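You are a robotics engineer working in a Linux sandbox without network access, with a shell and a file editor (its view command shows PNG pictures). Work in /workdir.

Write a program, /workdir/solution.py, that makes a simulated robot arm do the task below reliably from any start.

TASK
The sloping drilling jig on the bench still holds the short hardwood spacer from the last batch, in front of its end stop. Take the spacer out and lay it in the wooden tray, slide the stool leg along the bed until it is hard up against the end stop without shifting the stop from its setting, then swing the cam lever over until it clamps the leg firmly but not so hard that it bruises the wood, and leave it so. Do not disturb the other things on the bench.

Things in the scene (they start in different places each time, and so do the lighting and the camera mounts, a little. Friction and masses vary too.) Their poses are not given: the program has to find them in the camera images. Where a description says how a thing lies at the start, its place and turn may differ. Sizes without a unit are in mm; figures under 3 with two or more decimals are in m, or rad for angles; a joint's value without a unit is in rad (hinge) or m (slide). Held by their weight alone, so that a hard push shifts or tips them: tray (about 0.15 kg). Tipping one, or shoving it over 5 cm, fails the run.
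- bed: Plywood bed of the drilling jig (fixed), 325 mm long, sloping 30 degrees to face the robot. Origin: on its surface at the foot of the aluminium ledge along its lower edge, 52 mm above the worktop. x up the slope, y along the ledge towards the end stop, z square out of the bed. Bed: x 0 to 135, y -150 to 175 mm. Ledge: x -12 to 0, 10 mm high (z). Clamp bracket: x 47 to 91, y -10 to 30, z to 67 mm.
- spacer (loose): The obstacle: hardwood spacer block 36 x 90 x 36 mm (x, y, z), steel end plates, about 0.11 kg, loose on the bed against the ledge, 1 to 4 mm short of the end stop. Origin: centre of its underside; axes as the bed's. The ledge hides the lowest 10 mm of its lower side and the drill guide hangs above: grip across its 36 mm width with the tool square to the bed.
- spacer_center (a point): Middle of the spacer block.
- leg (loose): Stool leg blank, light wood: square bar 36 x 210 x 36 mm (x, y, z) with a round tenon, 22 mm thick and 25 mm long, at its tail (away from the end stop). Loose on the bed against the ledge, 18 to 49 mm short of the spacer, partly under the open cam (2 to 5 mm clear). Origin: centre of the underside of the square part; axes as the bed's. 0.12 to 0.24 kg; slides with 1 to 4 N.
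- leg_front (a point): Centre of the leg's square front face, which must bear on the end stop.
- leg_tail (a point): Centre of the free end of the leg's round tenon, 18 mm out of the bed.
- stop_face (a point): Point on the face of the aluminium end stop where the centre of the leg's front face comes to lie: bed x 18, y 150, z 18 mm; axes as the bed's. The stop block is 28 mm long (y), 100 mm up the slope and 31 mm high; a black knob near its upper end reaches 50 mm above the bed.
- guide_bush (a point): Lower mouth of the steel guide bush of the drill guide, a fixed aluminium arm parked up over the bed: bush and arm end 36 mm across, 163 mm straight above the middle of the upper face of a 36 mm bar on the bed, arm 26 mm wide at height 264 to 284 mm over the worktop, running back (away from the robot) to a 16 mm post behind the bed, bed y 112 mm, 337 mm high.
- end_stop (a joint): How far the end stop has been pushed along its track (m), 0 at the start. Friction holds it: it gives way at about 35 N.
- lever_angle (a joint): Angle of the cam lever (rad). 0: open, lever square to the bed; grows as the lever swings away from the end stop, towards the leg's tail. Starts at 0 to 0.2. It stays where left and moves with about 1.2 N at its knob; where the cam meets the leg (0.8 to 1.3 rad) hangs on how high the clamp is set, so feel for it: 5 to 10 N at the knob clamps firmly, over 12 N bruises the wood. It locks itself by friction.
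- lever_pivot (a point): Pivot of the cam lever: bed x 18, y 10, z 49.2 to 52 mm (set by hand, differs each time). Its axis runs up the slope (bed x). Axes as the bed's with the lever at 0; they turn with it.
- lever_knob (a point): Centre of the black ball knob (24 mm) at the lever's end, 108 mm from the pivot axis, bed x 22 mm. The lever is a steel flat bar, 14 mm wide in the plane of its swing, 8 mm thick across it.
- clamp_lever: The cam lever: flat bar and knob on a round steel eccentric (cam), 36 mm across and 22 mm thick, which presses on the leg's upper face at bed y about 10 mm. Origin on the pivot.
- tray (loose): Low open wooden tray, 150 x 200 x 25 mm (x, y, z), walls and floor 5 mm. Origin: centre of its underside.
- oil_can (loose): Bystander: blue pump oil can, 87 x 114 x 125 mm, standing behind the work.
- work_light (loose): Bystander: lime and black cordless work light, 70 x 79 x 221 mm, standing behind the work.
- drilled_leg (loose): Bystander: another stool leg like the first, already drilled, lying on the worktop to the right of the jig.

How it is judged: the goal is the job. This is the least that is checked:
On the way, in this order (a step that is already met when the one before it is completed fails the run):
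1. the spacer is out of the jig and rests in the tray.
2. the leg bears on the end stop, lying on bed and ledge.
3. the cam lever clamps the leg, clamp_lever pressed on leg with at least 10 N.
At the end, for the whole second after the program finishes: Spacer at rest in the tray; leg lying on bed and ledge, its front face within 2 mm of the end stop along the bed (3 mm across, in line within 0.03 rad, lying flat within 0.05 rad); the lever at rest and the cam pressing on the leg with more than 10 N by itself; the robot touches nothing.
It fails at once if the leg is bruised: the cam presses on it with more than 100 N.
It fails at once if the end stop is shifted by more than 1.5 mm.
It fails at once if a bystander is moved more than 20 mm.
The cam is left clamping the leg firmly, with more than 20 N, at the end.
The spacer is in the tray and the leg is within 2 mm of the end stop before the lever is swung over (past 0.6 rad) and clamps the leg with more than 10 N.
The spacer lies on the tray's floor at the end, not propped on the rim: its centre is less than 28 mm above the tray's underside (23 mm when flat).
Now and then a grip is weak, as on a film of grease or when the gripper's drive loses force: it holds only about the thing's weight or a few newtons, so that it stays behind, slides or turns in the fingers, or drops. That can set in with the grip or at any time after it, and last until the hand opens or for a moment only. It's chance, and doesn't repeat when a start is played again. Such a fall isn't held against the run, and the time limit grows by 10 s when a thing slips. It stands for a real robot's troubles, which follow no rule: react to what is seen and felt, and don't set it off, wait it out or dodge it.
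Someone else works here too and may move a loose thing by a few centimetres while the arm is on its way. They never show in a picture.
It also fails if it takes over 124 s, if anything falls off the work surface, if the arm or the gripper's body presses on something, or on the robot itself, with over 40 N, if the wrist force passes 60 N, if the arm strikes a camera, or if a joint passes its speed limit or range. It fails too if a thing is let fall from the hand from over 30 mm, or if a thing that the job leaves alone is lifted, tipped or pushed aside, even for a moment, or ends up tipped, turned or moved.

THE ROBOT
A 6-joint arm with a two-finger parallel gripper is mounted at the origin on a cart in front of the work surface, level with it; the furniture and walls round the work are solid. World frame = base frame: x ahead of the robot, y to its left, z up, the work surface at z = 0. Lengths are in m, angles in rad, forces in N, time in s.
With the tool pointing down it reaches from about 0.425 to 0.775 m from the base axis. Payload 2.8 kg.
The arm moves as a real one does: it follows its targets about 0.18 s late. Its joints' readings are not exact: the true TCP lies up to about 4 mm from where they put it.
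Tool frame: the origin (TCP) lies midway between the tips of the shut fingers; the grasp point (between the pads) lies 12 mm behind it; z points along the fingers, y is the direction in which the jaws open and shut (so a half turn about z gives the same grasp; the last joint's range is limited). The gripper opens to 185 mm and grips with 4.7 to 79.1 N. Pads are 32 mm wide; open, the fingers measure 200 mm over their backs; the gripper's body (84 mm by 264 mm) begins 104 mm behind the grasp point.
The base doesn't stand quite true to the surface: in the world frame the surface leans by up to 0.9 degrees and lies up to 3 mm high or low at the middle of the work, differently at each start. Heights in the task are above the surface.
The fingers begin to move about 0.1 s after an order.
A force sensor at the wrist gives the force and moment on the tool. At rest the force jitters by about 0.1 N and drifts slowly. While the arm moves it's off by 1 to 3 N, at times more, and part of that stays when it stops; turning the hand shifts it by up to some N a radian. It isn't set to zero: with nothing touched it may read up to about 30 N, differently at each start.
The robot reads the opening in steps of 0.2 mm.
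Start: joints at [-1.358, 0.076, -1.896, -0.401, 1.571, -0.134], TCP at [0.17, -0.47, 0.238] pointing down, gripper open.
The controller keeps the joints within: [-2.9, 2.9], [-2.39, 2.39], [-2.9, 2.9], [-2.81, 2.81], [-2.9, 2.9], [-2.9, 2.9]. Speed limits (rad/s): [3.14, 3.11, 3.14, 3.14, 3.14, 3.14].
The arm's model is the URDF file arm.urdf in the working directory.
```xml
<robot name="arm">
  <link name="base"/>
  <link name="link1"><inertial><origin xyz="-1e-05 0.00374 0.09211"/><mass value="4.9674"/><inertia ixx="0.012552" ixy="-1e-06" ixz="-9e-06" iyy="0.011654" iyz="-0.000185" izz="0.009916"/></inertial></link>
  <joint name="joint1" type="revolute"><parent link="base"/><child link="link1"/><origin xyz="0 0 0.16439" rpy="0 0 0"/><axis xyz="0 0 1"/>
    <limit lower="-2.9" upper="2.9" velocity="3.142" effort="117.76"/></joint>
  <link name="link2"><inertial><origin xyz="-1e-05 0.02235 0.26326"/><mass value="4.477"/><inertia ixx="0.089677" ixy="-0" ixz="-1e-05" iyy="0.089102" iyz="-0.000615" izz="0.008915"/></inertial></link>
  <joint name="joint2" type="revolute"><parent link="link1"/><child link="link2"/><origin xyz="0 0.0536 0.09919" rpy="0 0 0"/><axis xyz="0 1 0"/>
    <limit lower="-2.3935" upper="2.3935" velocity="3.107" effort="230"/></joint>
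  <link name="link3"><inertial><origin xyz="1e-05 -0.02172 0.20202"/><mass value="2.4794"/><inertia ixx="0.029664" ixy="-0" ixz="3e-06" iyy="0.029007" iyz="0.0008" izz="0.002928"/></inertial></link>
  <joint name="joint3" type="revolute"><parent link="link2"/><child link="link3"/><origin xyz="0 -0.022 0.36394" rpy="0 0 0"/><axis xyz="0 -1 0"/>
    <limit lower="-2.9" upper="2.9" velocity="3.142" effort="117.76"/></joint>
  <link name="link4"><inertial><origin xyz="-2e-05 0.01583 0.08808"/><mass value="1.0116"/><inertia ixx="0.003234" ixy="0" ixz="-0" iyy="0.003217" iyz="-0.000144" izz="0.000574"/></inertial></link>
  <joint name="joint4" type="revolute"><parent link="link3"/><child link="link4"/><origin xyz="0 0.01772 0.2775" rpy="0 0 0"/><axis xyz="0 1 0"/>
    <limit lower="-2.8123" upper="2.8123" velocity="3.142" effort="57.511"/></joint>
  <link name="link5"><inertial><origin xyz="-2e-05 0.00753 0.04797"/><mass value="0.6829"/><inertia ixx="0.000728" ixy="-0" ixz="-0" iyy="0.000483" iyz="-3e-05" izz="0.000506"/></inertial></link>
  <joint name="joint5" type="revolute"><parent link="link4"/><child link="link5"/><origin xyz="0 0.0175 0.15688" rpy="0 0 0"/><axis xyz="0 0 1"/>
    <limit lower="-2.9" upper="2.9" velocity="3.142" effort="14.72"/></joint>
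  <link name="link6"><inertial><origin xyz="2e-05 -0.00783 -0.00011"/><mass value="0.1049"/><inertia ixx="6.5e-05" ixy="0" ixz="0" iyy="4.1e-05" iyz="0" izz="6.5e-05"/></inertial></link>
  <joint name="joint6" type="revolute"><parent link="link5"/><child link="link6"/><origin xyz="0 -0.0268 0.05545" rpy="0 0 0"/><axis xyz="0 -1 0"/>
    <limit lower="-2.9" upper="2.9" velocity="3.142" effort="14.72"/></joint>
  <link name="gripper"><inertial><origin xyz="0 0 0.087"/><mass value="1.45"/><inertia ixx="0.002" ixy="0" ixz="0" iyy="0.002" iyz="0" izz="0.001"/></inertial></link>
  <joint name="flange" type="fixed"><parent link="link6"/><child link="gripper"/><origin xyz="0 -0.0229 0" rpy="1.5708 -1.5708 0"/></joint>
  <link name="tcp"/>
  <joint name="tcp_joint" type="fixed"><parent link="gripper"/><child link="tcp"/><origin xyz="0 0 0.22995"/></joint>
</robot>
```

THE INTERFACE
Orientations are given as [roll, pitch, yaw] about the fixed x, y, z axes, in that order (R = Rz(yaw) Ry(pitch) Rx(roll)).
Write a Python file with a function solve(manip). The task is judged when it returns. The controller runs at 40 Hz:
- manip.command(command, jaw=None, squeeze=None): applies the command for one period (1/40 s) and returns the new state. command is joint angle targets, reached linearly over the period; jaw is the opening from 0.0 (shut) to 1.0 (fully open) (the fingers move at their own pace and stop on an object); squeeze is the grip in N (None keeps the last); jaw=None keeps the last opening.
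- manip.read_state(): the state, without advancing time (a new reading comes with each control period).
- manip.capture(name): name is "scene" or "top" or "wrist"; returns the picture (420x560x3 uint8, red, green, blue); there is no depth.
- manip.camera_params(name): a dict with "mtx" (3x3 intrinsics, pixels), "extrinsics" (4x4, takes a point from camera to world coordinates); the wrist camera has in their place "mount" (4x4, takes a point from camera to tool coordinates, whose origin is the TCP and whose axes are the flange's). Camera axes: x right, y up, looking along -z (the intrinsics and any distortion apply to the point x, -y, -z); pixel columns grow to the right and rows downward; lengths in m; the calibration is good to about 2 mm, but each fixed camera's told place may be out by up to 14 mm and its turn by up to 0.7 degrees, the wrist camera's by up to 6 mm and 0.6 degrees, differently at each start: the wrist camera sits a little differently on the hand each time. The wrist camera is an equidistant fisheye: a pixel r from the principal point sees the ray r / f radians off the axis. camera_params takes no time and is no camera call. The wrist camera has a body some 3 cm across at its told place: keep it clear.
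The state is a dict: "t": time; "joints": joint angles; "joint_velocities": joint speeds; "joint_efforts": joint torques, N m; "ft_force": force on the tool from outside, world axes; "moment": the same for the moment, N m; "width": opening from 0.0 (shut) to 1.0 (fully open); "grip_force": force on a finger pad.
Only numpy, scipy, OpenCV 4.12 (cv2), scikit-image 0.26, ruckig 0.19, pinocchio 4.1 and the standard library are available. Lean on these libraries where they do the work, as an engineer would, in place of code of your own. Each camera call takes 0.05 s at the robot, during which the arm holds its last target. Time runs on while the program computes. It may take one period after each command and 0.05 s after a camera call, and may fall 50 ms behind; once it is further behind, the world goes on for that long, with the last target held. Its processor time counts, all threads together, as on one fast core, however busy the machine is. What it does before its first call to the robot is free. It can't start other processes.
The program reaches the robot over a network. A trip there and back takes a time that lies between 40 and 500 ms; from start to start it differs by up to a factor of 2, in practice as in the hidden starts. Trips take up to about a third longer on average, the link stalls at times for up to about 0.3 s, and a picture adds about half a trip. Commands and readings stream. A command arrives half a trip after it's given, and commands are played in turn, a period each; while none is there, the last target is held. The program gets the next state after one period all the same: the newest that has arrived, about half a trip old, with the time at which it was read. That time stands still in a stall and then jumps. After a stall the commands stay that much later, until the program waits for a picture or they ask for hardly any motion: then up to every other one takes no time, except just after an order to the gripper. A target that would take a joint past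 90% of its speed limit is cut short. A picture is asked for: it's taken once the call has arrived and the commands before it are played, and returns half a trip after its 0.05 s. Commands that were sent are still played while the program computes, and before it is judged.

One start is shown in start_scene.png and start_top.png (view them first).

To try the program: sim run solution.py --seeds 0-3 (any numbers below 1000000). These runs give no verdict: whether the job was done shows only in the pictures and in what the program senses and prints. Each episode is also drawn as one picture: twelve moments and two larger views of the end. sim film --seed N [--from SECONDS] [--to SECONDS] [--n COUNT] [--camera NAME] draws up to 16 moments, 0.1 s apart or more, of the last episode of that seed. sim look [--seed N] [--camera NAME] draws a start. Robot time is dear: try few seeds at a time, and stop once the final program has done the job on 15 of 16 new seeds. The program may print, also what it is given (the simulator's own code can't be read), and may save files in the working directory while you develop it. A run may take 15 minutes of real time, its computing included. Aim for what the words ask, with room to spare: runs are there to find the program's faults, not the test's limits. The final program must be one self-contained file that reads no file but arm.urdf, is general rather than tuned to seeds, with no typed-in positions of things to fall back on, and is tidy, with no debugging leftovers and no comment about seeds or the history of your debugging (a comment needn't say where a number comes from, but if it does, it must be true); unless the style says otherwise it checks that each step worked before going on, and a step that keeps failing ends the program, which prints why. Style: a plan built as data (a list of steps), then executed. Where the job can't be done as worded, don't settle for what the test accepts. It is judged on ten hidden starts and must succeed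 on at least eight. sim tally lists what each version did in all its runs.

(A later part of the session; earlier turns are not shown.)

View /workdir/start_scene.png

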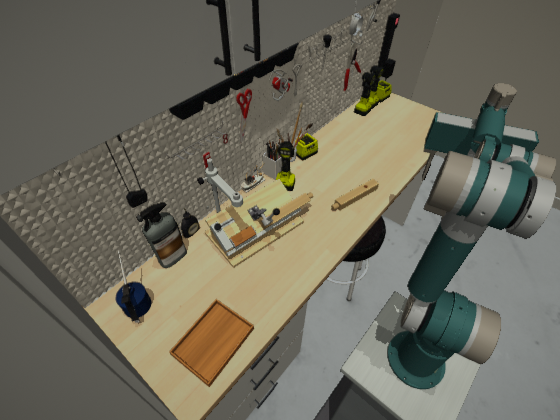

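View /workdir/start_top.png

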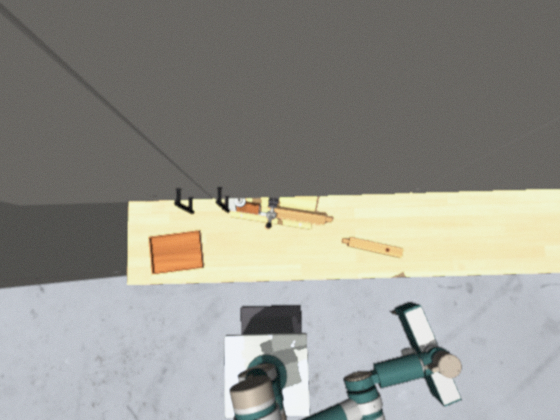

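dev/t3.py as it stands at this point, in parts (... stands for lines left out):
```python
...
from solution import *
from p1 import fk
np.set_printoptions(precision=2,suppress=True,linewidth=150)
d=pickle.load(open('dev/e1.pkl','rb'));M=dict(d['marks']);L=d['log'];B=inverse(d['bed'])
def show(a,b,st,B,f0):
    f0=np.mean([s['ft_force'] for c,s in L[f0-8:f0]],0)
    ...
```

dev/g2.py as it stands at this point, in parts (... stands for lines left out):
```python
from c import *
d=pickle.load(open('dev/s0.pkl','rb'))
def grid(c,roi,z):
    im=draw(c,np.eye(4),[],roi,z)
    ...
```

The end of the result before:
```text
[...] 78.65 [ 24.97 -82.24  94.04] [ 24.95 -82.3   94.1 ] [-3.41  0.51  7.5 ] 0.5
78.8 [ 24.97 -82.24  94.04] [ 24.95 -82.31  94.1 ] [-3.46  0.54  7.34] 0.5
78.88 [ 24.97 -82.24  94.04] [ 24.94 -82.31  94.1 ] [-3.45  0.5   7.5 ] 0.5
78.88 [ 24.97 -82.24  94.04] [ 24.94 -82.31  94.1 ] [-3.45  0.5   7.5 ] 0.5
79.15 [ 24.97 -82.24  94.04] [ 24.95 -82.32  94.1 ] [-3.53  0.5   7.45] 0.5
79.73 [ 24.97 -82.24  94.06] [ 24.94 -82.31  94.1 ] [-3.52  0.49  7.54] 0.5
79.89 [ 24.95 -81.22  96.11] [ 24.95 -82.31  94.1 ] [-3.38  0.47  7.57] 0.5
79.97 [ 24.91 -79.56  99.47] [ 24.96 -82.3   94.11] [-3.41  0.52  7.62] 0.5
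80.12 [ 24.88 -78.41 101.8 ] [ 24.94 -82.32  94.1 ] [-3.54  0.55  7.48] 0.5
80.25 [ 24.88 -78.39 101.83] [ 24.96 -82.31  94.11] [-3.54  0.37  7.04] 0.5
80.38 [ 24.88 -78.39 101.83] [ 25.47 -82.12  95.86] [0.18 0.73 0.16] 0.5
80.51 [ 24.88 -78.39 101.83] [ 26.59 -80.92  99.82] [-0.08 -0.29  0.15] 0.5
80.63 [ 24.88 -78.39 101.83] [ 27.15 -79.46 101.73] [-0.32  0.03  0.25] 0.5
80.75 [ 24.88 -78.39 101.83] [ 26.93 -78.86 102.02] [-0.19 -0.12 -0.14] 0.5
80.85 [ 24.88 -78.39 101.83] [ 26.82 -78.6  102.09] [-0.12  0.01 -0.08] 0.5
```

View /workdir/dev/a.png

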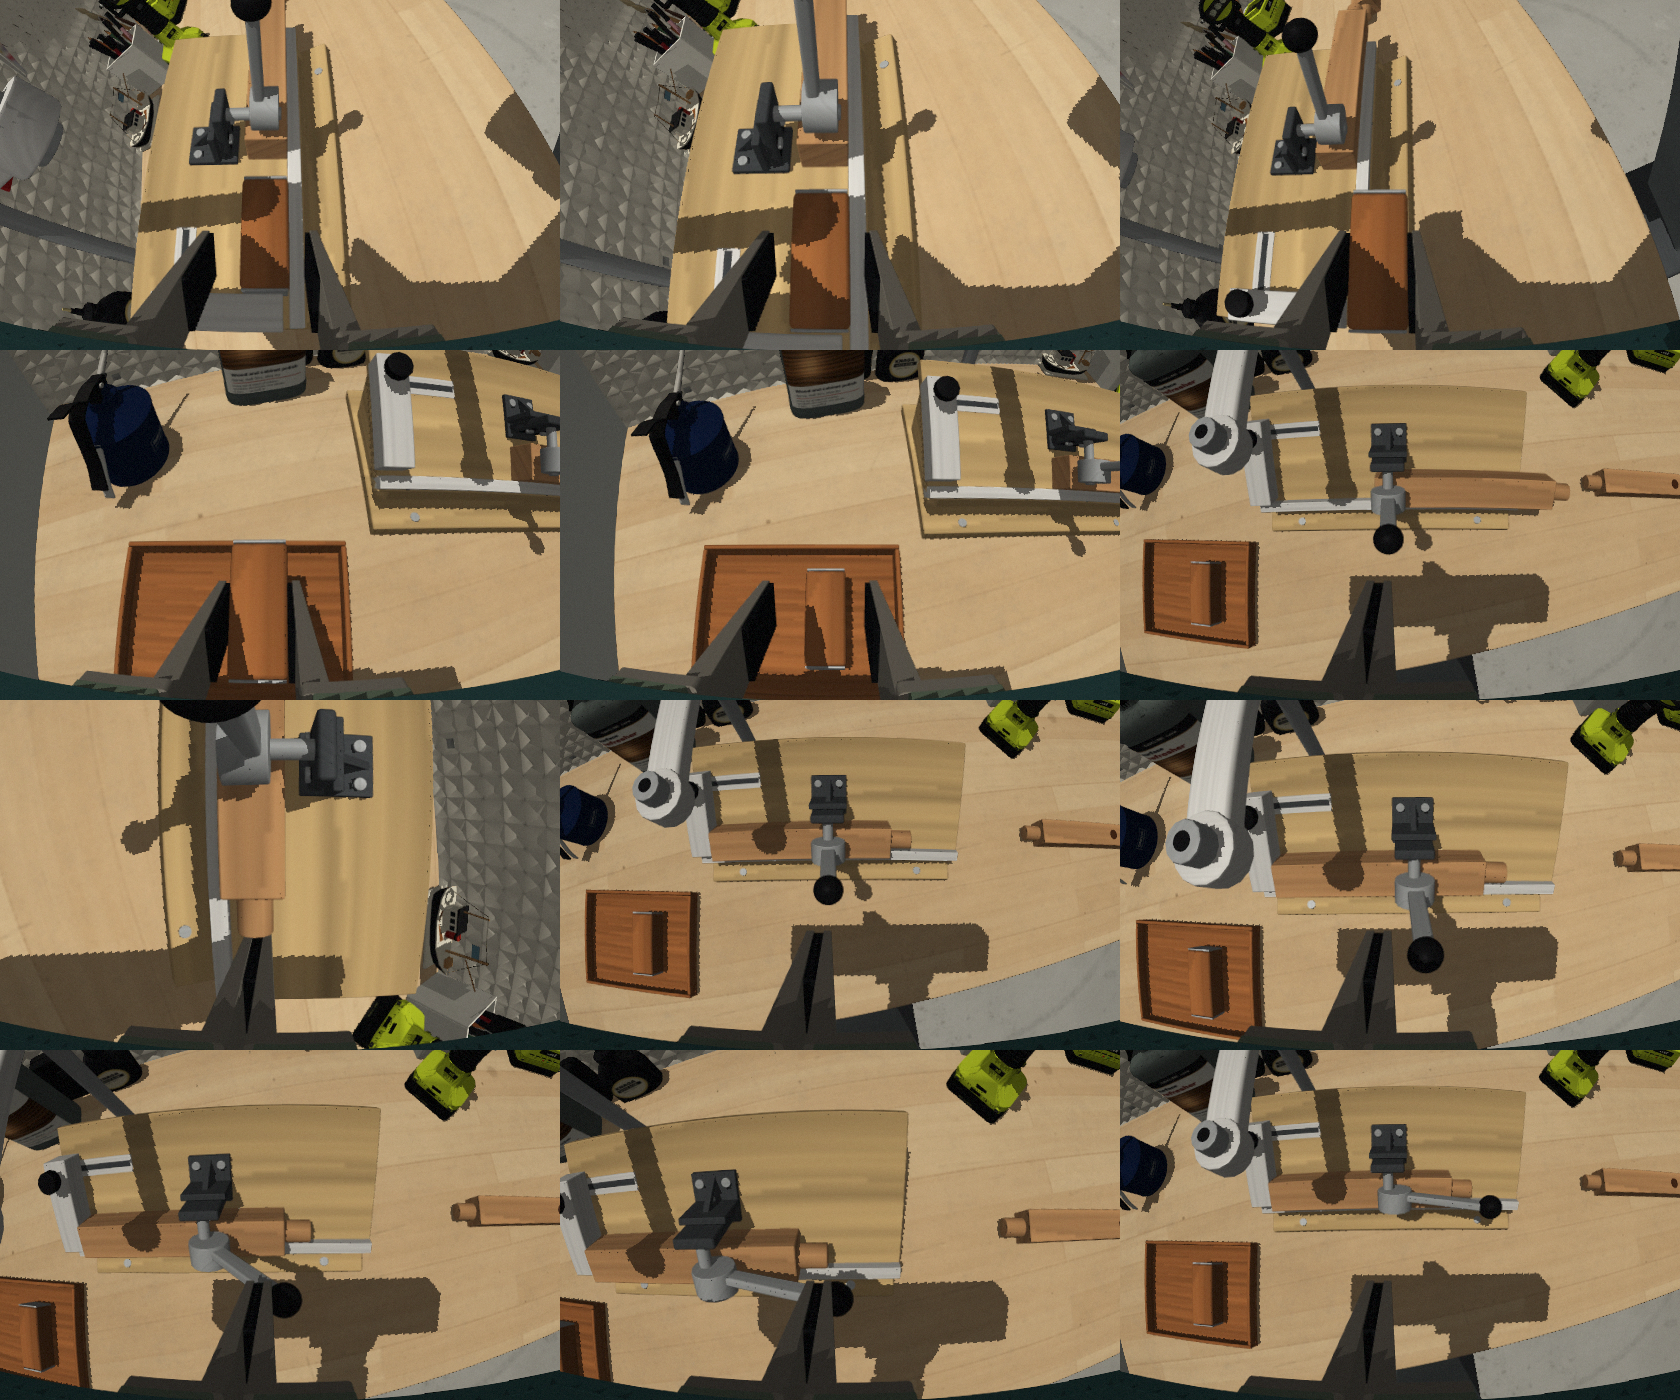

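```bash
cd /workdir; cat > dev/t4.py <<'E'
import sys;sys.path[:0]=['dev','.']
import pickle,time,viz,solution as S
from solution import *
from p1 import fk
np.set_printoptions(precision=2,suppress=True,linewidth=150)
d=pickle.load(open('dev/e1.pkl','rb'));d0=pickle.load(open('dev/s0.pkl','rb'));P=d['par']['wrist']
sc=Scene(P['mount']);sc.local.update(d['sc']);sc.local.pop('oil can')
# shot, spacer in, leg y, lever
L=[(d['shots'][i],1,.028,.042) for i in (0,1,2)]+[(d0['shots'][i],1,.028,.042) for i in (3,5,7,9)]+[(d['shots'][i],0,.028,.042) for i in (5,6)]+[(d['shots'][i],0,.15,.042) for i in (8,9)]+[(d['shots'][10],0,.15,.7),(d['shots'][11],0,.15,1.24),(d['shots'][12],0,.15,1.22)]
V=[View(s[1],P['mtx'],fk(s[2]['joints']),s[2]['width']*.185) for s,*_ in L]
parts=JIG[1:5]+SPACER+LEG[:1]
st0=sc.local['stand'].copy();c0=sc.local['camera'].copy()
n=len(parts)*6
sig=np.r_[[.005]*6,[.003]*3,[.005]*3,[.002]*6,.01,.002,.002,.002,[.05]*4,[.001]*n]
def setv(x,i):
    s,sp,ly,a=L[i];V[i].tool=fk(s[2]['joints']+x[12:18]);V[i].focal=P['mtx'][0,0]*(1+x[18])
    sc.local['stand']=st0@shift(*x[:3])@turn(x[3:6]);sc.local['camera']=c0@shift(*x[6:9])@turn(x[9:12])
    sc.local['spacer']=shift(.018,.1035+x[19],.018 if sp else -5);sc.local['leg']=shift(.018,ly+(x[20] if ly<.1 else 0),.018);sc.local['lever']=shift(*PIVOT+Z*x[21])@turn((a+x[22+max(0,i-10)])*X)
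x=np.zeros(len(sig))
for reach in (5,3,2,2):
    Ms=[]
    for i,v in enumerate(V):
        setv(x*sig,i);row=[]
        for f in ('bed','spacer','lever','leg')+PADS:
            if f=='spacer' and not L[i][1]:continue
            e=sc.match_edges(v,f,EVERYTHING,reach);A=np.zeros((len(e.points),3,n))
            for k,p in enumerate(parts):
                if p.frame!=f:continue
                lo,hi=abs(e.points-p.low)<1e-7,abs(e.points-p.high)<1e-7;own=((lo|hi).sum(1)==2)&(e.points>p.low-1e-7).all(1)&(e.points<p.high+1e-7).all(1)&~A.any((1,2))
                for a in range(3):A[own&lo[:,a],a,k*6+2*a]=1;A[own&hi[:,a],a,k*6+2*a+1]=1
            row.append((e,A))
        Ms.append(row)
    def res(x):
        o=[]
        for i,row in enumerate(Ms):
            setv(x*sig,i)
            for e,A in row:o.append(sc.edge_errors(e._replace(points=e.points+A@(x*sig)[26:])))
        return np.r_[.7*np.arcsinh(np.concatenate(o)/.7),x]
    r=least_squares(res,x,max_nfev=6);x=r.x;print(np.median(abs(r.fun)))
y=x*sig;print('stand',sc.local['stand'][:3,3]*1e3,np.degrees(pin.log3(sc.local['stand'][:3,:3])),'cam',(sc.local['camera']-P['mount'])[:3,3]*1e3,np.degrees(difference(P['mount'],sc.local['camera'])[1]),'joints',y[12:18]*1e3,'f%',y[18]*100,y[19:22]*1e3,y[22:26]+[.042,.7,1.24,1.22])
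for k,p in enumerate(parts):print(p.frame,np.c_[p.low,p.high].ravel()*1e3,y[26+6*k:32+6*k]*1e3)
O=[]
for i in (1,9):setv(y,i);O.append(viz.overlay(S,sc,V[i],L[i][0][1],z=4)[300:,300:1800])
cv2.imwrite('dev/a.png',np.vstack([O[0],O[1][:650]]))
E
OMP_NUM_THREADS=1 python dev/t4.py
```

View /workdir/dev/a.png

```text
0.1531085056425202
0.1451531400230443
0.1334673702960981
0.13435719343357977
stand [581.33  -0.65   2.6 ] [  0.54   0.15 -11.27] cam [ 3.91 -2.93  2.54] [ 0.08 -0.48 -0.36] joints [-0.92 -2.71  0.51 -0.04  0.2  -1.19] f% -0.03692928872521897 [-0.03 -2.63  0.62] [0.04 0.69 1.25 1.22]
bed [ -12.    0. -150.  175.  -12.   10.] [-0.06  0.06 -0.21 -0.33 -0.44 -0.39]
bed [  2. 102. 150. 178.   0.  31.] [ 1.35  2.28 -0.16 -0.31  1.81 -0.7 ]
bed [ 77.   95.   90.  175.   -1.    0.5] [ 1.63  1.96 -0.51  0.    1.12 -0.06]
bed [ 47.  91. -10.  30.   0.   6.] [-0.   -0.42 -0.05 -0.87  0.61 -0.39]
spacer [-17.5  17.5 -42.5  42.5 -17.5  17.5] [-0.22 -0.12 -0.04  0.12 -0.   -1.28]
spacer [-17.5  17.5 -45.  -42.5 -17.5  17.5] [-0.   -0.68  0.11 -0.    0.01 -0.53]
spacer [-17.5  17.5  42.5  45.  -17.5  17.5] [-0.   -0.71 -0.   -0.2  -0.   -0.1 ]
leg [ -18.   18. -210.    0.  -18.   18.] [ 0.1  -0.32  0.04 -0.8   0.71 -0.71]
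```

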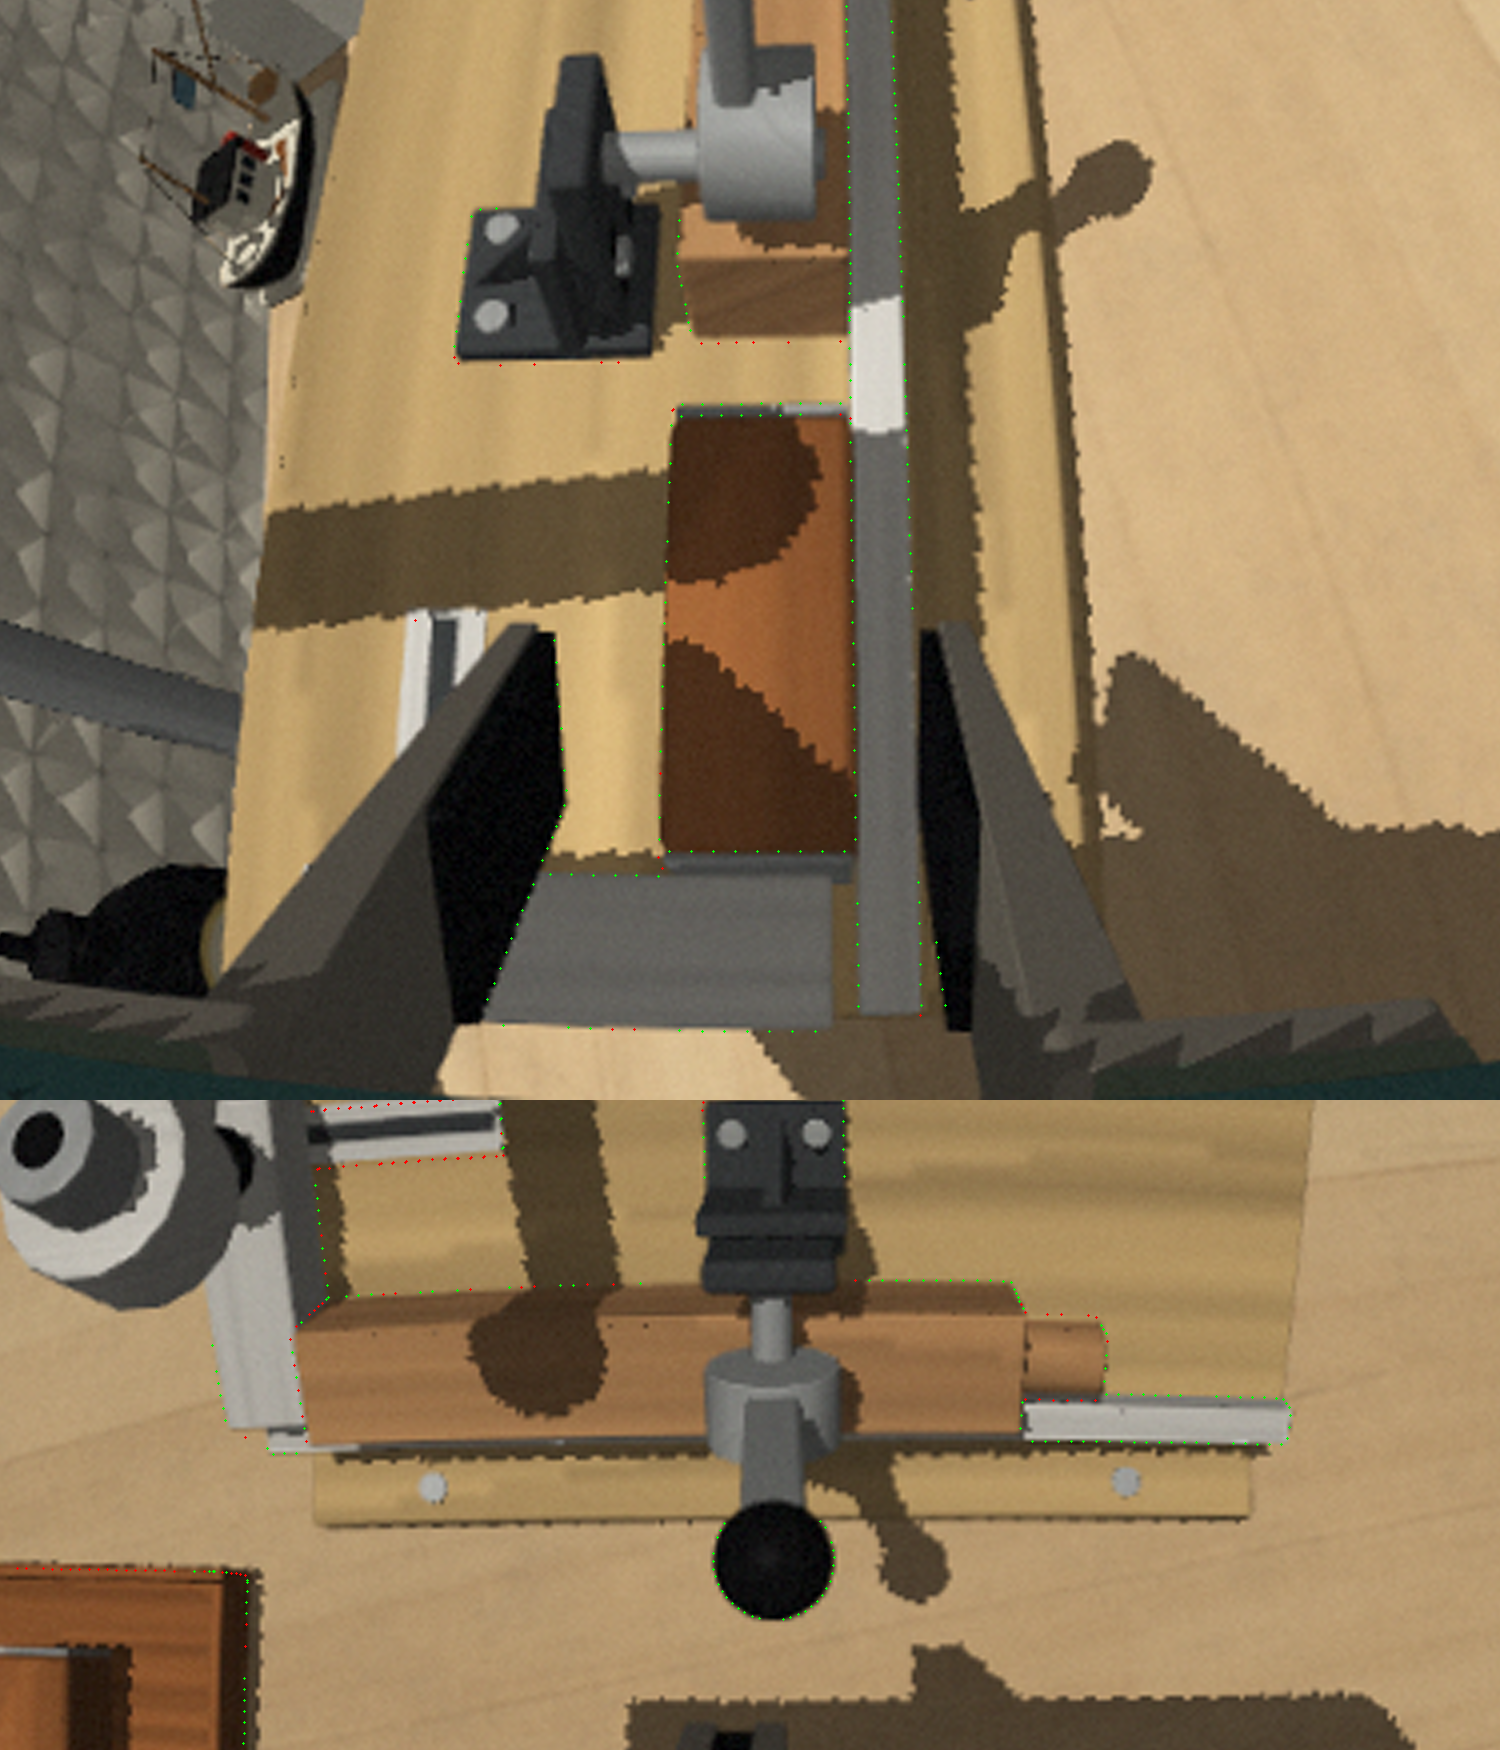

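```bash
cd /workdir; grep -c "^class Job" solution.py; cp solution.py dev/base.py; cat > dev/edit1.py <<'E'
s=open('dev/base.py').read()
def rep(a,b):
    global s
    assert s.count(a)==1,(s.count(a),a)
    s=s.replace(a,b)
rep('(2, 102), (150, 178), (0, 31)','(5, 105), (150, 178), (1, 31)')
rep('(77, 95), (90, 175), (-1, 0.5), METAL),         #','(79, 97), (90, 175), (0, 0.5), METAL),          #')
rep('X, Y, Z = np.eye(3)\n','X, Y, Z = np.eye(3)\nDOWN = np.diag([1.0, -1.0, -1.0, 1.0])      # the tool pointing down, its camera ahead of it\n')
rep('''        return {tone: np.where(behind >= METAL, unexplained - self.misfit(view, tone), 0)
                for tone in tones}
''','''        misfits = {tone: self.misfit(view, tone) for tone in tones}
        return {tone: np.where(behind >= METAL, unexplained * (1 - misfit) - misfit, 0)
                for tone, misfit in misfits.items()}
''')
rep('''    def find_oil_can''','''    def find_seated_spacer(self, view):
        """Whether the spacer lies on the bed against the ledge; if so, the model's does too."""
        self.put("spacer", "bed", shift(y=-20 * MM) @ SPACER_SEAT)
        covered = self.locate([view], SPACER, (0, 0.03, 0, 0, 0, 0), 8 * MM, 64)
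        seen = self.fit([view], ("spacer",), {"spacer": SEATED_DOUBT}, (4, 2))
        return covered > 500 and seen["spacer"] > 0.6

    def find_loose_spacer(self, views):
        """Search the bed, the tray and the worktop for the spacer, lying in any way."""
        others = [part for part in EVERYTHING if part.frame != "spacer"]
        sharp = {view: self.evidence(view, others, (METAL, HARDWOOD)) for view in views}
        soft = {view: {tone: cv2.GaussianBlur(np.maximum(picture, -0.1), (0, 0), 3)
                       for tone, picture in sharp[view].items()} for view in views}
        finds = []
        for parent, middle, spread in (
                ("bed", shift(0.02, 0.11, 0.025), (0.04, 0.08, 0, 0, 0, 1.6)),
                ("tray", shift(z=0.028), (0.085, 0.11, 0, 0, 0, 1.6)),
                ("stand", shift(-0.06, 0.22, 0.02), (0.2, 0.3, 0, 0, 0, 1.6))):
            self.put("spacer", parent, middle)
            self.search("spacer", self.cover_score("spacer", SPACER, soft, 14 * MM), spread, 4096)
            score = self.search("spacer", self.cover_score("spacer", SPACER, sharp, 7 * MM),
                                (0.015, 0.015, 0.02, 0.6, 0.8, 0.3))
            finds.append((score, self.relative("spacer", "stand")))
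        self.put("spacer", "stand", max(finds, key=lambda find: find[0])[1])
        seen = self.fit(views, ("spacer",), {"spacer": LOOSE_DOUBT}, (4, 3, 2))
        require(seen["spacer"] > 0.4, "the spacer is not in sight")

    def find_held_spacer(self, view):
        """Follow any slide or turn of the spacer between the pads."""
        doubt = {"spacer": (0, 0.003, 0.003, 0.05, 0, 0)}
        if self.fit([view], ("spacer",), doubt)["spacer"] < 0.6:
            self.locate([view], SPACER, (0, 0.025, 0.025, 0.9, 0, 0), 6 * MM, 4096)
            self.fit([view], ("spacer",), doubt)

    def find_oil_can''')
rep('''    def lever_angle(self):''','''    def spacer_lies_in_tray(self):
        pose = self.relative("spacer", "tray")
        return tray_margin(pose) > -2 * MM and pose[2, 3] < 28 * MM and abs(pose[2, 1]) < 0.12

    def lever_angle(self):''')
rep('''def edge_points(''','''def spacer_corners(pose):
    return apply(pose, np.vstack([corners(part) for part in SPACER]))


def tray_margin(spacer):
    """How far a spacer, posed in the tray's frame, stays from the tray's walls."""
    return (TRAY_INSIDE - abs(spacer_corners(spacer)[:, :2])).min()


def edge_points(''')
rep('''STAND_DOUBT = (0.003, 0.003, 0.003, 0.004, 0.004, 0.005)
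''','''STAND_DOUBT = (0.002, 0.002, 0.001, 0.003, 0.003, 0.004)
SEATED_DOUBT = (0.0005, 0.003, 0, 0, 0, 0.005)
LOOSE_DOUBT = (0.004, 0.004, 0.004, 0.1, 0.1, 0.1)
''')
rep('''    def set_jaw(self, opening, squeeze):
        self.jaw, self.squeeze = opening, squeeze
''','''    def work_jaw(self, opening):
        """Open or shut the fingers and wait until they have stopped."""
        self.jaw = opening
        self.hold(0.2)
        self.settle()
''')
rep('self.jaw, self.squeeze = FULL_OPENING, None','self.jaw = FULL_OPENING')
rep('self.jaw / FULL_OPENING, self.squeeze)','self.jaw / FULL_OPENING, self.SQUEEZE)')
rep('''    KNOCK = 15.0 ''','''    SQUEEZE = 16.0
    KNOCK = 15.0 ''')
rep('''        joints = self.target
        return all((joints := self.joints_for(pose, joints)) is not None for pose in poses)
''','''        """Whether the tool can go through poses with some joint travel to spare."""
        joints = self.target
        for pose in poses:
            joints = self.joints_for(pose, joints)
            if joints is None or (abs(joints) > self.JOINT_RANGE - 0.06).any():
                return False
        return True
''')
rep('''    def work_jaw''','''    def touch(self, end, speed, limit):
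        """Creep in a straight line until a force resists or the load is lost; True if so."""
        start, calm = self.aim, self.force()
        offset = difference(start, end)[0]

        def load(_):
            lost = self.carrying and not self.holds_bar()
            return np.inf if lost else (calm - self.force(3)) @ unit(offset)

        shares = np.linspace(0, 1, 2 + int(np.linalg.norm(offset) / (speed * PERIOD)))
        return self.creep(lambda share: between(start, end, share), shares, load, limit) is not None

    def work_jaw''')
s+='''

# ---------------------------------------------------------------------------------------------
# The job

GRIP_OPENING = 58 * MM
LIFT = 33 * MM                  # takes the fingers clear of a spacer that stays behind
KNOB_FORCE = 8.0                # aimed for; 5 to 10 N clamps firmly
KNOB_STIFFNESS = 1.2 / MM       # on the high side, so that each push falls a little short


def skin(parts, spacing):
    return np.vstack([points for part in parts for points in
                      (corners(part), edge_points(part, spacing)[0], face_points(part, 2 * spacing)[0])])


BODY_SKIN = skin([
    box("tool", (-30, 30), (-134, 134), (-222, -133)),
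    box("tool", (-22, 22), (-80, 80), (-133, -112)),           # finger slides
    box("tool", (60, 100), (0, 36), (-230, -190)),             # camera
    box("tool", (-70, -30), (-20, 20), (-200, -150)),          # cable box
    box("tool", (-45, 45), (-45, 45), (-370, -220)),           # wrist
], 14 * MM)
FINGER_SKIN = skin([box("tool", (-16, 16), (18 * s, back * s), zs) for s in (-1, 1)
                    for back, zs in ((38, (-30, 0)), (45, (-112, -30)))], 10 * MM)

Route = namedtuple("Route", "way_in hover contact lifted way_out")


def facing_up(spacer, up):
    """The same square bar, with its frame rolled so that z is the face nearest to up."""
    return max((spacer @ turn(k * np.pi / 2 * Y) for k in range(4)), key=lambda p: p[:3, 2] @ up)


def grip_pose(lean):
    """The tool in the spacer's frame: pads on its sides and above the ledge, leaning towards +y.

    Leaning keeps the pads square to the sides and takes the long hand out from under the guide.
    """
    tip = shift(0, -8 * MM * np.sin(lean), FINGER_HALF_WIDTH * abs(np.sin(lean)) - 4 * MM)
    return tip @ turn(-lean * X) @ turn(-np.pi / 2 * Z) @ DOWN


class Job:
    """The actions and the checks that PLAN is made of."""

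    def __init__(self, manip):
        self.arm = Arm(manip)
        self.scene = Scene(self.arm.camera["mount"])
        self.views = []             # the pictures that show the spacer where it now lies
        self.route = None
        self.in_tray = False
        self.clamp_angle = self.clamp_force = 0.0

    # Poses and routes

    def over_jig(self, along=10 * MM):
        return self.scene.pose("stand") @ shift(-0.105, along, 0.25) @ turn(-0.26 * Y) @ DOWN

    def over_tray(self):
        return shift(*self.scene.pose("tray")[:3, 3] + (-0.1, -0.07, 0.23)) @ turn(-0.26 * Y) @ DOWN

    def merit(self, poses):
        """Rates a path by the room it leaves and how little it turns; -inf if it is blocked."""
        poses = [self.arm.aim, *poses]
        path = [between(a, b, share) for a, b in zip(poses, poses[1:]) for share in (0.33, 0.67, 1)]
        if not self.arm.reaches(path):
            return -np.inf
        body, fingers = (self.scene.distance(np.vstack([apply(pose, points) for pose in path]))
                         for points in (BODY_SKIN, FINGER_SKIN))
        if body < 5 * MM or fingers < MM:
            return -np.inf
        turning = np.linalg.norm(difference(poses[0], poses[-1])[1])
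        return min(body, 25 * MM) + 2 * min(fingers, 8 * MM) - 3 * MM * turning

    def grip_route(self, end, roll, lean):
        """The way to the spacer and out again, for one way of gripping it."""
        bed = self.scene.pose("bed")
        x, y, _ = self.scene.relative("spacer", "bed")[:3, 3]
        on_jig = x > -20 * MM and y < 180 * MM
        up = bed[:3, 2] if on_jig else Z
        spacer = facing_up(self.scene.pose("spacer"), up) @ turn(roll * Y) @ turn(end * Z)
        contact = spacer @ grip_pose(lean)
        back = -45 * MM * (bed if on_jig else self.scene.pose("stand"))[:3, 0]
        lifted = shift(*LIFT * up - (2 * MM * bed[:3, 1] if on_jig else 0)) @ contact
        return Route(way_in=shift(*back) @ contact @ shift(z=-0.12),
                     hover=contact @ shift(z=-0.05), contact=contact, lifted=lifted,
                     way_out=shift(*back + (0.015 if on_jig else 0.03) * Z) @ lifted)

    def resting_pose(self):
        """The tool's pose when the spacer, held as it is, rests well inside the tray."""
        held = self.scene.local["spacer"]
        lean = np.arctan2(-held[2, 1], -held[2, 2])
        tipped = turn((lean - np.clip(lean, -0.9, 0.9)) * X)
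        height = TRAY_FLOOR - spacer_corners(tipped)[:, 2].min()
        options = []
        for y, yaw in product((-0.04, 0, 0.04), np.linspace(0, 2 * np.pi, 16, endpoint=False)):
            spacer = shift(0, y, height) @ turn(yaw * Z) @ tipped
            if tray_margin(spacer) > 15 * MM:
                pose = self.scene.pose("tray") @ spacer @ inverse(held)
                merit = self.merit([shift(z=0.045) @ pose, pose])
                options.append((merit + min(tray_margin(spacer), 25 * MM), pose))
        merit, pose = max(options, key=lambda option: option[0])
        require(np.isfinite(merit), "the hand has no room over the tray")
        return pose

    def look_at_jig(self):
        self.arm.move(self.over_jig(), speed=0.4)
        view = self.arm.look()
        self.scene.find_lever(view)
        self.scene.find_leg(view)
        seen = self.scene.fit([view], ("bed", "lever", "leg"),
                              {"stand": STAND_DOUBT, "lever": LEVER_DOUBT, "leg": LEG_DOUBT})
        require(seen["bed"] > 0.45, "the jig is not where it was")

    # The bench

    def survey(self):
        self.arm.move(shift(REACH[0], 0.04, 0.31) @ turn(-0.28 * Y) @ DOWN, speed=0.5)
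        view = self.arm.look()
        self.scene = Scene(self.arm.camera["mount"])
        self.scene.balance_colours(view)
        self.scene.calibrate_camera(view)
        self.scene.find_jig(view)
        self.scene.find_tray(view, (0.25, 0.5, 0, 0, 0, 1.6))
        self.scene.find_leg(view)
        self.scene.find_oil_can(view)
        self.views = [view]

    def check_clamp_open(self):
        require(self.scene.lever_angle() < 0.5, "the clamp is not open")

    # The spacer

    def spacer_is_taken(self):
        return self.in_tray or (self.arm.carrying and self.arm.holds_bar())

    def spacer_is_laid(self):
        return self.in_tray

    def find_spacer(self):
        arm, scene = self.arm, self.scene
        arm.carrying = False
        views, self.views = self.views, []
        if not views:
            arm.work_jaw(GRIP_OPENING)
            if self.route is not None:
                arm.move(arm.aim @ shift(z=-0.04), speed=0.1)
            views = [arm.look()]
        if not scene.find_seated_spacer(views[0]):
            if self.route is not None:
                arm.move(shift(-0.03) @ arm.aim @ shift(z=-0.05))
            arm.jaw, self.route, views = 0.0, None, []
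            for pose in (self.over_tray(), self.over_jig(60 * MM)):
                arm.move(pose, speed=0.4)
                views.append(arm.look())
            scene.find_tray(views[0], TRAY_SHIFT)
            scene.find_loose_spacer(views)
            self.in_tray = scene.spacer_lies_in_tray()
        self.views = views

    def check_spacer_on_bench(self):
        require(self.scene.relative("spacer", "stand")[2, 3] > 10 * MM,
                "what looks like the spacer is not on the bench")

    def grip_spacer(self):
        arm, scene = self.arm, self.scene
        views, self.views = self.views, []
        merit, way = max((self.merit(self.grip_route(*way)) - 20 * MM * abs(way[1]), way)
                         for way in product((0, np.pi), (0, -0.3, 0.3), (-0.35, 0, 0.35, 0.7)))
        require(np.isfinite(merit), "the hand has no room to grip the spacer")
        self.route = self.grip_route(*way)
        arm.jaw = GRIP_OPENING
        arm.move(self.route.way_in, self.route.hover, speed=0.4)
        views.append(arm.look())
        if scene.parent["spacer"] == "bed":
            doubt = {"stand": STAND_DOUBT, "spacer": SEATED_DOUBT}
            scene.fit(views, ("bed", "spacer", "lever", *PADS),
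                      {**doubt, "camera": MOUNT_DOUBT, "lever": LEVER_DOUBT}, (8, 4, 2))
            seen = scene.fit(views[-1:], ("bed", "spacer"), doubt, (3, 2))
        else:
            scene.fit(views, ("spacer",), {"spacer": LOOSE_DOUBT}, (8, 4, 2))
            seen = scene.fit(views[-1:], ("spacer",), {"spacer": STAND_DOUBT}, (3, 2))
        require(seen["spacer"] > 0.45, "the spacer is no longer where it was seen")
        self.route = self.grip_route(*way)
        arm.move(self.route.contact @ shift(z=-0.035), speed=0.1)
        require(not arm.touch(self.route.contact, 0.025, 6), "a finger came down on something")
        arm.hold(0.2)
        arm.work_jaw(0.0)
        scene.put("spacer", "tool", inverse(grip_pose(way[2])))

    def check_grip(self):
        require(self.arm.holds_bar(), "the fingers did not close on the spacer")

    def lift_spacer(self):
        """Lift it, and go on only if it hangs high enough not to catch on anything."""
        arm, scene, route = self.arm, self.scene, self.route
        arm.move(route.lifted, speed=0.06)
        view = arm.look()
        require(arm.holds_bar(), "the spacer slipped out of the fingers")
        gripped = scene.local["spacer"]
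        scene.find_held_spacer(view)
        sag = -BAR / 2 - spacer_corners(inverse(gripped) @ scene.local["spacer"])[:, 2].min()
        arm.carrying = True
        if sag > 10 * MM:
            arm.touch(route.contact, 0.012, 4)
            arm.carrying = False
            raise Fault("the spacer slid in the fingers")
        arm.move(route.way_out, speed=0.06)

    def check_carrying(self):
        require(self.arm.holds_bar(), "the spacer slipped out of the fingers")

    def lay_spacer(self):
        arm, scene = self.arm, self.scene
        rest = self.resting_pose()
        for _ in range(3):
            arm.move(shift(z=0.045) @ rest)
            view, before = arm.look(), (scene.pose("tray"), scene.local["spacer"])
            self.check_carrying()
            scene.find_tray(view, TRAY_SHIFT)
            scene.find_held_spacer(view)
            changes = [np.r_[difference(old, new)] * (1, 1, 1, 0.1, 0.1, 0.1)
                       for old, new in zip(before, (scene.pose("tray"), scene.local["spacer"]))]
            if np.abs(changes).max() < 8 * MM:
                rest = (scene.pose("tray") @ inverse(before[0]) @ rest
                        @ before[1] @ inverse(scene.local["spacer"]))
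                break
            rest = self.resting_pose()
        else:
            raise Fault("the tray or the spacer keeps moving")
        if not arm.touch(shift(z=5 * MM) @ rest, 0.014, 4):
            arm.touch(shift(z=-6 * MM) @ rest, 0.004, 2.5)
        arm.settle()
        self.check_carrying()
        if arm.pose[2, 3] - rest[2, 3] > 14 * MM:
            arm.move(shift(z=0.045) @ rest, speed=0.05)
            raise Fault("the spacer touched something above the tray's floor")
        arm.move(arm.pose, speed=0.02)
        arm.carrying = False
        scene.put("spacer", "tray", inverse(scene.pose("tray")) @ arm.pose @ scene.local["spacer"])
        arm.work_jaw(GRIP_OPENING)
        arm.move(shift(z=0.07) @ arm.aim @ shift(z=-0.04), speed=0.15)

    def check_spacer_in_tray(self):
        seen = self.scene.fit([self.arm.look()], ("spacer", "tray"),
                              {"spacer": (0.004, 0.004, 0.001, 0.03, 0, 0.1), "tray": STAND_DOUBT})
        self.in_tray = min(seen.values()) > 0.4 and self.scene.spacer_lies_in_tray()
        require(self.in_tray, "the spacer is not seen lying in the tray")

    # The leg

    def pushing_pose(self, front, pitch):
        """The side of the shut fingers on the tenon, when the leg's front face is at bed y."""
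        tail = shift(BAR / 2, front - LEG_LENGTH - FINGER_HALF_WIDTH, BAR / 2)
        return (self.scene.pose("bed") @ tail @ turn((BED_SLOPE - pitch) * Y)
                @ turn(np.pi / 2 * Z) @ DOWN @ shift(z=8 * MM))

    def slide_leg(self):
        arm, scene = self.arm, self.scene
        arm.jaw = 0.0
        self.look_at_jig()
        raised, gap = shift(z=-0.05), 10 * MM
        pitch = next((p for p in (BED_SLOPE, 0.43, 0.34) if arm.reaches(
            [self.pushing_pose(STOP_Y, p) @ raised])), 0.26)
        arm.move(self.pushing_pose(scene.local["leg"][1, 3] - gap, pitch) @ raised, speed=0.4)
        scene.find_leg(arm.look())
        start = self.pushing_pose(scene.local["leg"][1, 3] - gap, pitch)
        arm.move(start @ shift(z=-0.028), speed=0.1)
        try:
            require(not arm.touch(start, 0.025, 6), "the fingers came down on something")
            arm.move(self.pushing_pose(STOP_Y - 7 * MM, pitch), speed=0.06)
            arm.settle()
            require(arm.touch(self.pushing_pose(STOP_Y + 6 * MM, pitch), 0.0025, 4.5),
                    "the end stop was not felt")
            arm.settle()
        finally:
            clear = arm.aim @ shift(-gap)
            arm.move(clear, speed=0.05)
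            arm.move(clear @ raised, self.over_jig(-0.09), speed=0.4)

    def check_leg_at_stop(self):
        self.look_at_jig()
        offset, rotation = difference(shift(BAR / 2, STOP_Y, BAR / 2), self.scene.local["leg"])
        require(abs(offset[1]) < 2 * MM, "the leg is not at the end stop")
        require(abs(offset[0]) < 3 * MM and abs(rotation[2]) < 0.03, "the leg is off the ledge")

    # The clamp

    def swing_direction(self, angle):
        return self.scene.pose("bed")[:3, :3] @ (0, -np.cos(angle), -np.sin(angle))

    def swinging_pose(self, angle):
        """The edge of a shut fingertip behind the knob, when the lever is at an angle.

        The hand does not turn, which keeps the force sensor's offset steady. The edge starts
        low on the knob, so as not to ride over it, and ends with the fingertip on top of it.
        """
        bed, pose = self.scene.pose("bed"), self.over_jig()
        radius = LEVER_LENGTH + np.interp(angle, (0, 0.7), (-4 * MM, 1.5 * MM))
        knob = apply(bed @ shift(*self.scene.local["lever"][:3, 3]) @ turn(angle * X), radius * Z)
        direction, edge = self.swing_direction(angle), pose[:3, 0]
        normal = unit(direction - (direction @ edge) * edge)
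        pose[:3, 3] = knob - KNOB_RADIUS * normal + FINGERTIP_THICKNESS * bed[:3, 1]
        return pose

    def swing(self, start, end, speed, calm, limit):
        """Swing between two angles, or until the knob resists; returns the angle reached."""
        def load(angle):
            return (calm - self.arm.force(4)) @ self.swing_direction(angle)

        angles = start + np.array(profile(end - start, speed, 3.0))
        stopped = self.arm.creep(self.swinging_pose, angles, load, limit)
        if stopped is None:
            return end
        self.arm.settle()
        return stopped

    def clamp_leg(self):
        arm = self.arm
        angle = self.scene.lever_angle() - 0.09
        arm.move(shift(z=0.03) @ self.swinging_pose(angle))
        arm.move(self.swinging_pose(angle), speed=0.08)
        arm.settle()
        try:
            if angle < 0.6:     # the cam cannot meet the leg yet; back off after to zero the force
                angle = self.swing(angle, 0.72, 0.45, arm.force(), 6)
                angle = self.swing(angle, angle - 0.03, 0.2, arm.force(), np.inf)
            calm = arm.force()
            while (force := (calm - arm.force()) @ self.swing_direction(angle)) < KNOB_FORCE - 0.6:
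                require(angle < 1.55, "the cam does not meet the leg")
                if force < 2.2:
                    angle = self.swing(angle, 1.55, 0.05, calm, 3.0)
                else:
                    push = min((KNOB_FORCE - force) / KNOB_STIFFNESS, 2.5 * MM) / LEVER_LENGTH
                    angle = self.swing(angle, angle + push, push / 0.3, calm, KNOB_FORCE + 1)
            pressed = arm.force()
        finally:
            self.swing(angle, angle - 0.06, 0.15, arm.force(), np.inf)
            released = arm.force()
            arm.move(shift(z=0.05) @ arm.aim)
        self.clamp_angle = angle
        self.clamp_force = (released - pressed) @ self.swing_direction(angle)

    def check_clamped(self):
        self.check_leg_at_stop()
        require(self.clamp_force > 5.5, "the lever was not pressed firmly")
        require(self.scene.lever_angle() > self.clamp_angle - 0.12, "the lever came back")


# A step acts and is then checked. If either fails, the plan is taken up again at the step named
# by resume (the step itself by default). A step is passed over while its unless holds.
Step = namedtuple("Step", "name act check unless resume", defaults=(None, None))

PLAN = [
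    Step("survey the bench", Job.survey, Job.check_clamp_open),
    Step("find the spacer", Job.find_spacer, Job.check_spacer_on_bench,
         unless=Job.spacer_is_taken),
    Step("grip the spacer", Job.grip_spacer, Job.check_grip,
         unless=Job.spacer_is_taken, resume="find the spacer"),
    Step("take the spacer out", Job.lift_spacer, Job.check_carrying,
         unless=Job.spacer_is_taken, resume="find the spacer"),
    Step("lay the spacer in the tray", Job.lay_spacer, Job.check_spacer_in_tray,
         unless=Job.spacer_is_laid, resume="find the spacer"),
    Step("slide the leg to the end stop", Job.slide_leg, Job.check_leg_at_stop),
    Step("clamp the leg", Job.clamp_leg, Job.check_clamped),
]
TRIES = 4


def solve(manip):
    job = Job(manip)
    names = [step.name for step in PLAN]
    failures = Counter()
    index = 0
    while index < len(PLAN):
        step = PLAN[index]
        try:
            if not (step.unless and step.unless(job)):
                step.act(job)
                step.check(job)
                print(f"{job.arm.state['t']:5.1f} s  done: {step.name}")
            index += 1
        except Fault as fault:
            print(f"{job.arm.state['t']:5.1f} s  could not {step.name}: {fault}")
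            failures[step.name] += 1
            if failures[step.name] == TRIES:
                print(f"Stopping after {TRIES} tries to {step.name}.")
                return
            index = names.index(step.resume or step.name)
    print(f"The leg is clamped, with {job.clamp_force:.1f} N at the knob.")
'''
rep('from collections import deque','from collections import Counter, deque')
rep('''LEVER_DOUBT = (0, 0, 0.001, 0.1, 0, 0)
''','''LEVER_DOUBT = (0, 0, 0.001, 0.1, 0, 0)
LEG_DOUBT = (0.001, 0.005, 0, 0, 0, 0.01)
TRAY_SHIFT = (0.06, 0.06, 0, 0, 0, 0.5)
''')
rep('{"leg": (0.001, 0.005, 0, 0, 0, 0.01)}','{"leg": LEG_DOUBT}')
open('solution.py','w').write(s)
E
python dev/edit1.py
cat > dev/harness.py <<'E'

# ---- development harness (not part of the solution)
import pickle as _pk,os as _os,traceback as _tb
class Rec:
    def __init__(s,m): s.m=m;s.d={'par':{'wrist':m.camera_params('wrist')},'shots':[],'log':[],'marks':[],'sc':[]};s.hook=None
    def command(s,q,jaw=None,squeeze=None):
        if s.hook:jaw,squeeze=s.hook(q,jaw,squeeze)
        st=s.m.command(q,jaw,squeeze);s.d['log'].append((np.array(q),st));return st
    def read_state(s):return s.m.read_state()
    def camera_params(s,n):return s.m.camera_params(n)
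    def capture(s,n):
        im=s.m.capture(n);s.d['shots'].append((n,im,s.m.read_state()));sc=_J[0].scene;s.d['sc'].append(({k:v.copy() for k,v in sc.local.items()},dict(sc.parent),sc.grey));return im
_J=[];_solve=solve;_fit=Scene.fit;_init=Job.__init__;_swing=Job.swing;_T=[]
def _i(s,m):_init(s,m);_J[:]=[s]
Job.__init__=_i
def _f(s,views,frames,doubt,*a):
    b={k:s.local[k].copy() for k in doubt};r=_fit(s,views,frames,doubt,*a)
    _T.append(f"{_J[0].arm.state['t']:.1f} fit {len(views)} "+' '.join(f'{k}={v:.2f}' for k,v in r.items())+' | '+' '.join(f"{k}{s.local[k][:3,3]*1e3} d{difference(b[k],s.local[k])[0]*1e3} r{np.linalg.norm(difference(b[k],s.local[k])[1]):.3f}" for k in doubt)+(f' a={s.lever_angle():.3f}' if 'lever' in doubt else ''));return r
Scene.fit=_f
def _s(s,a,b,v,calm,l):
    r=_swing(s,a,b,v,calm,l);_T.append(f"{s.arm.state['t']:.1f} swing {r:.3f} F={(calm-s.arm.force())@s.swing_direction(r):.2f} {s.scene.pose('bed')[:3,:3].T@(calm-s.arm.force())}");return r
Job.swing=_s
def inject(m):pass
def solve(manip):
    np.set_printoptions(precision=1,suppress=True,linewidth=200)
    m=Rec(manip);_T.clear();inject(m)
    try:_solve(m)
    except Exception:print(_tb.format_exc())
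    finally:
        k=0
        while True:
            try:f=open(f'dev/r{k}.pkl','xb');break
            except FileExistsError:k+=1
        _pk.dump(m.d,f);f.close();open(f'dev/r{k}.txt','w').write('\n'.join(_T)+'\n');print('record',k)
E
cat solution.py dev/harness.py > dev/run.py; sim run dev/run.py --seeds 1-3
```

```text
0
seed 1: ran (71.7 s, 0.97 s of it while the program computed)
  peaks (forces smoothed over 0.04 s; joint_speed as a share of its limit): {'wrist_N': 8.97, 'joint_speed': 0.68}
  printed:
      3.2 s  done: survey the bench
      3.2 s  done: find the spacer
     11.7 s  done: grip the spacer
     14.3 s  done: take the spacer out
     26.3 s  done: lay the spacer in the tray
     47.0 s  done: slide the leg to the end stop
     70.1 s  done: clamp the leg
    The leg is clamped, with 7.8 N at the knob.
    record 1
seed 2: ran (79.48 s, 1.07 s of it while the program computed)
  peaks (forces smoothed over 0.04 s; joint_speed as a share of its limit): {'wrist_N': 11.22, 'joint_speed': 0.67}; upsets: ['tray was moved 19 mm at 17.4 s']
  printed:
      3.4 s  done: survey the bench
      3.4 s  done: find the spacer
     12.8 s  done: grip the spacer
     15.8 s  done: take the spacer out
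     32.0 s  done: lay the spacer in the tray
     54.3 s  done: slide the leg to the end stop
     77.8 s  done: clamp the leg
    The leg is clamped, with 9.8 N at the knob.
    record 2
seed 3: ran (18.53 s, 0.96 s of it while the program computed)
  peaks (forces smoothed over 0.04 s; joint_speed as a share of its limit): {'wrist_N': 5.48, 'joint_speed': 0.53}; upsets: ['tray was moved 25 mm at 6.3 s']
  printed:
      3.5 s  done: survey the bench
      3.5 s  done: find the spacer
     13.2 s  done: grip the spacer
     16.7 s  done: take the spacer out
     16.7 s  could not lay the spacer in the tray: the hand has no room over the tray
     16.7 s  could not lay the spacer in the tray: the hand has no room over the tray
     16.7 s  could not lay the spacer in the tray: the hand has no room over the tray
     16.7 s  could not lay the spacer in the tray: the hand has no room over the tray
    Stopping after 4 tries to lay the spacer in the tray.
    record 0
seed 1 drawn, picture: /workdir/pics/film_12_1.png
seed 2 drawn, picture: /workdir/pics/film_12_2.png
seed 3 drawn, picture: /workdir/pics/film_12_3.png
3 run
```

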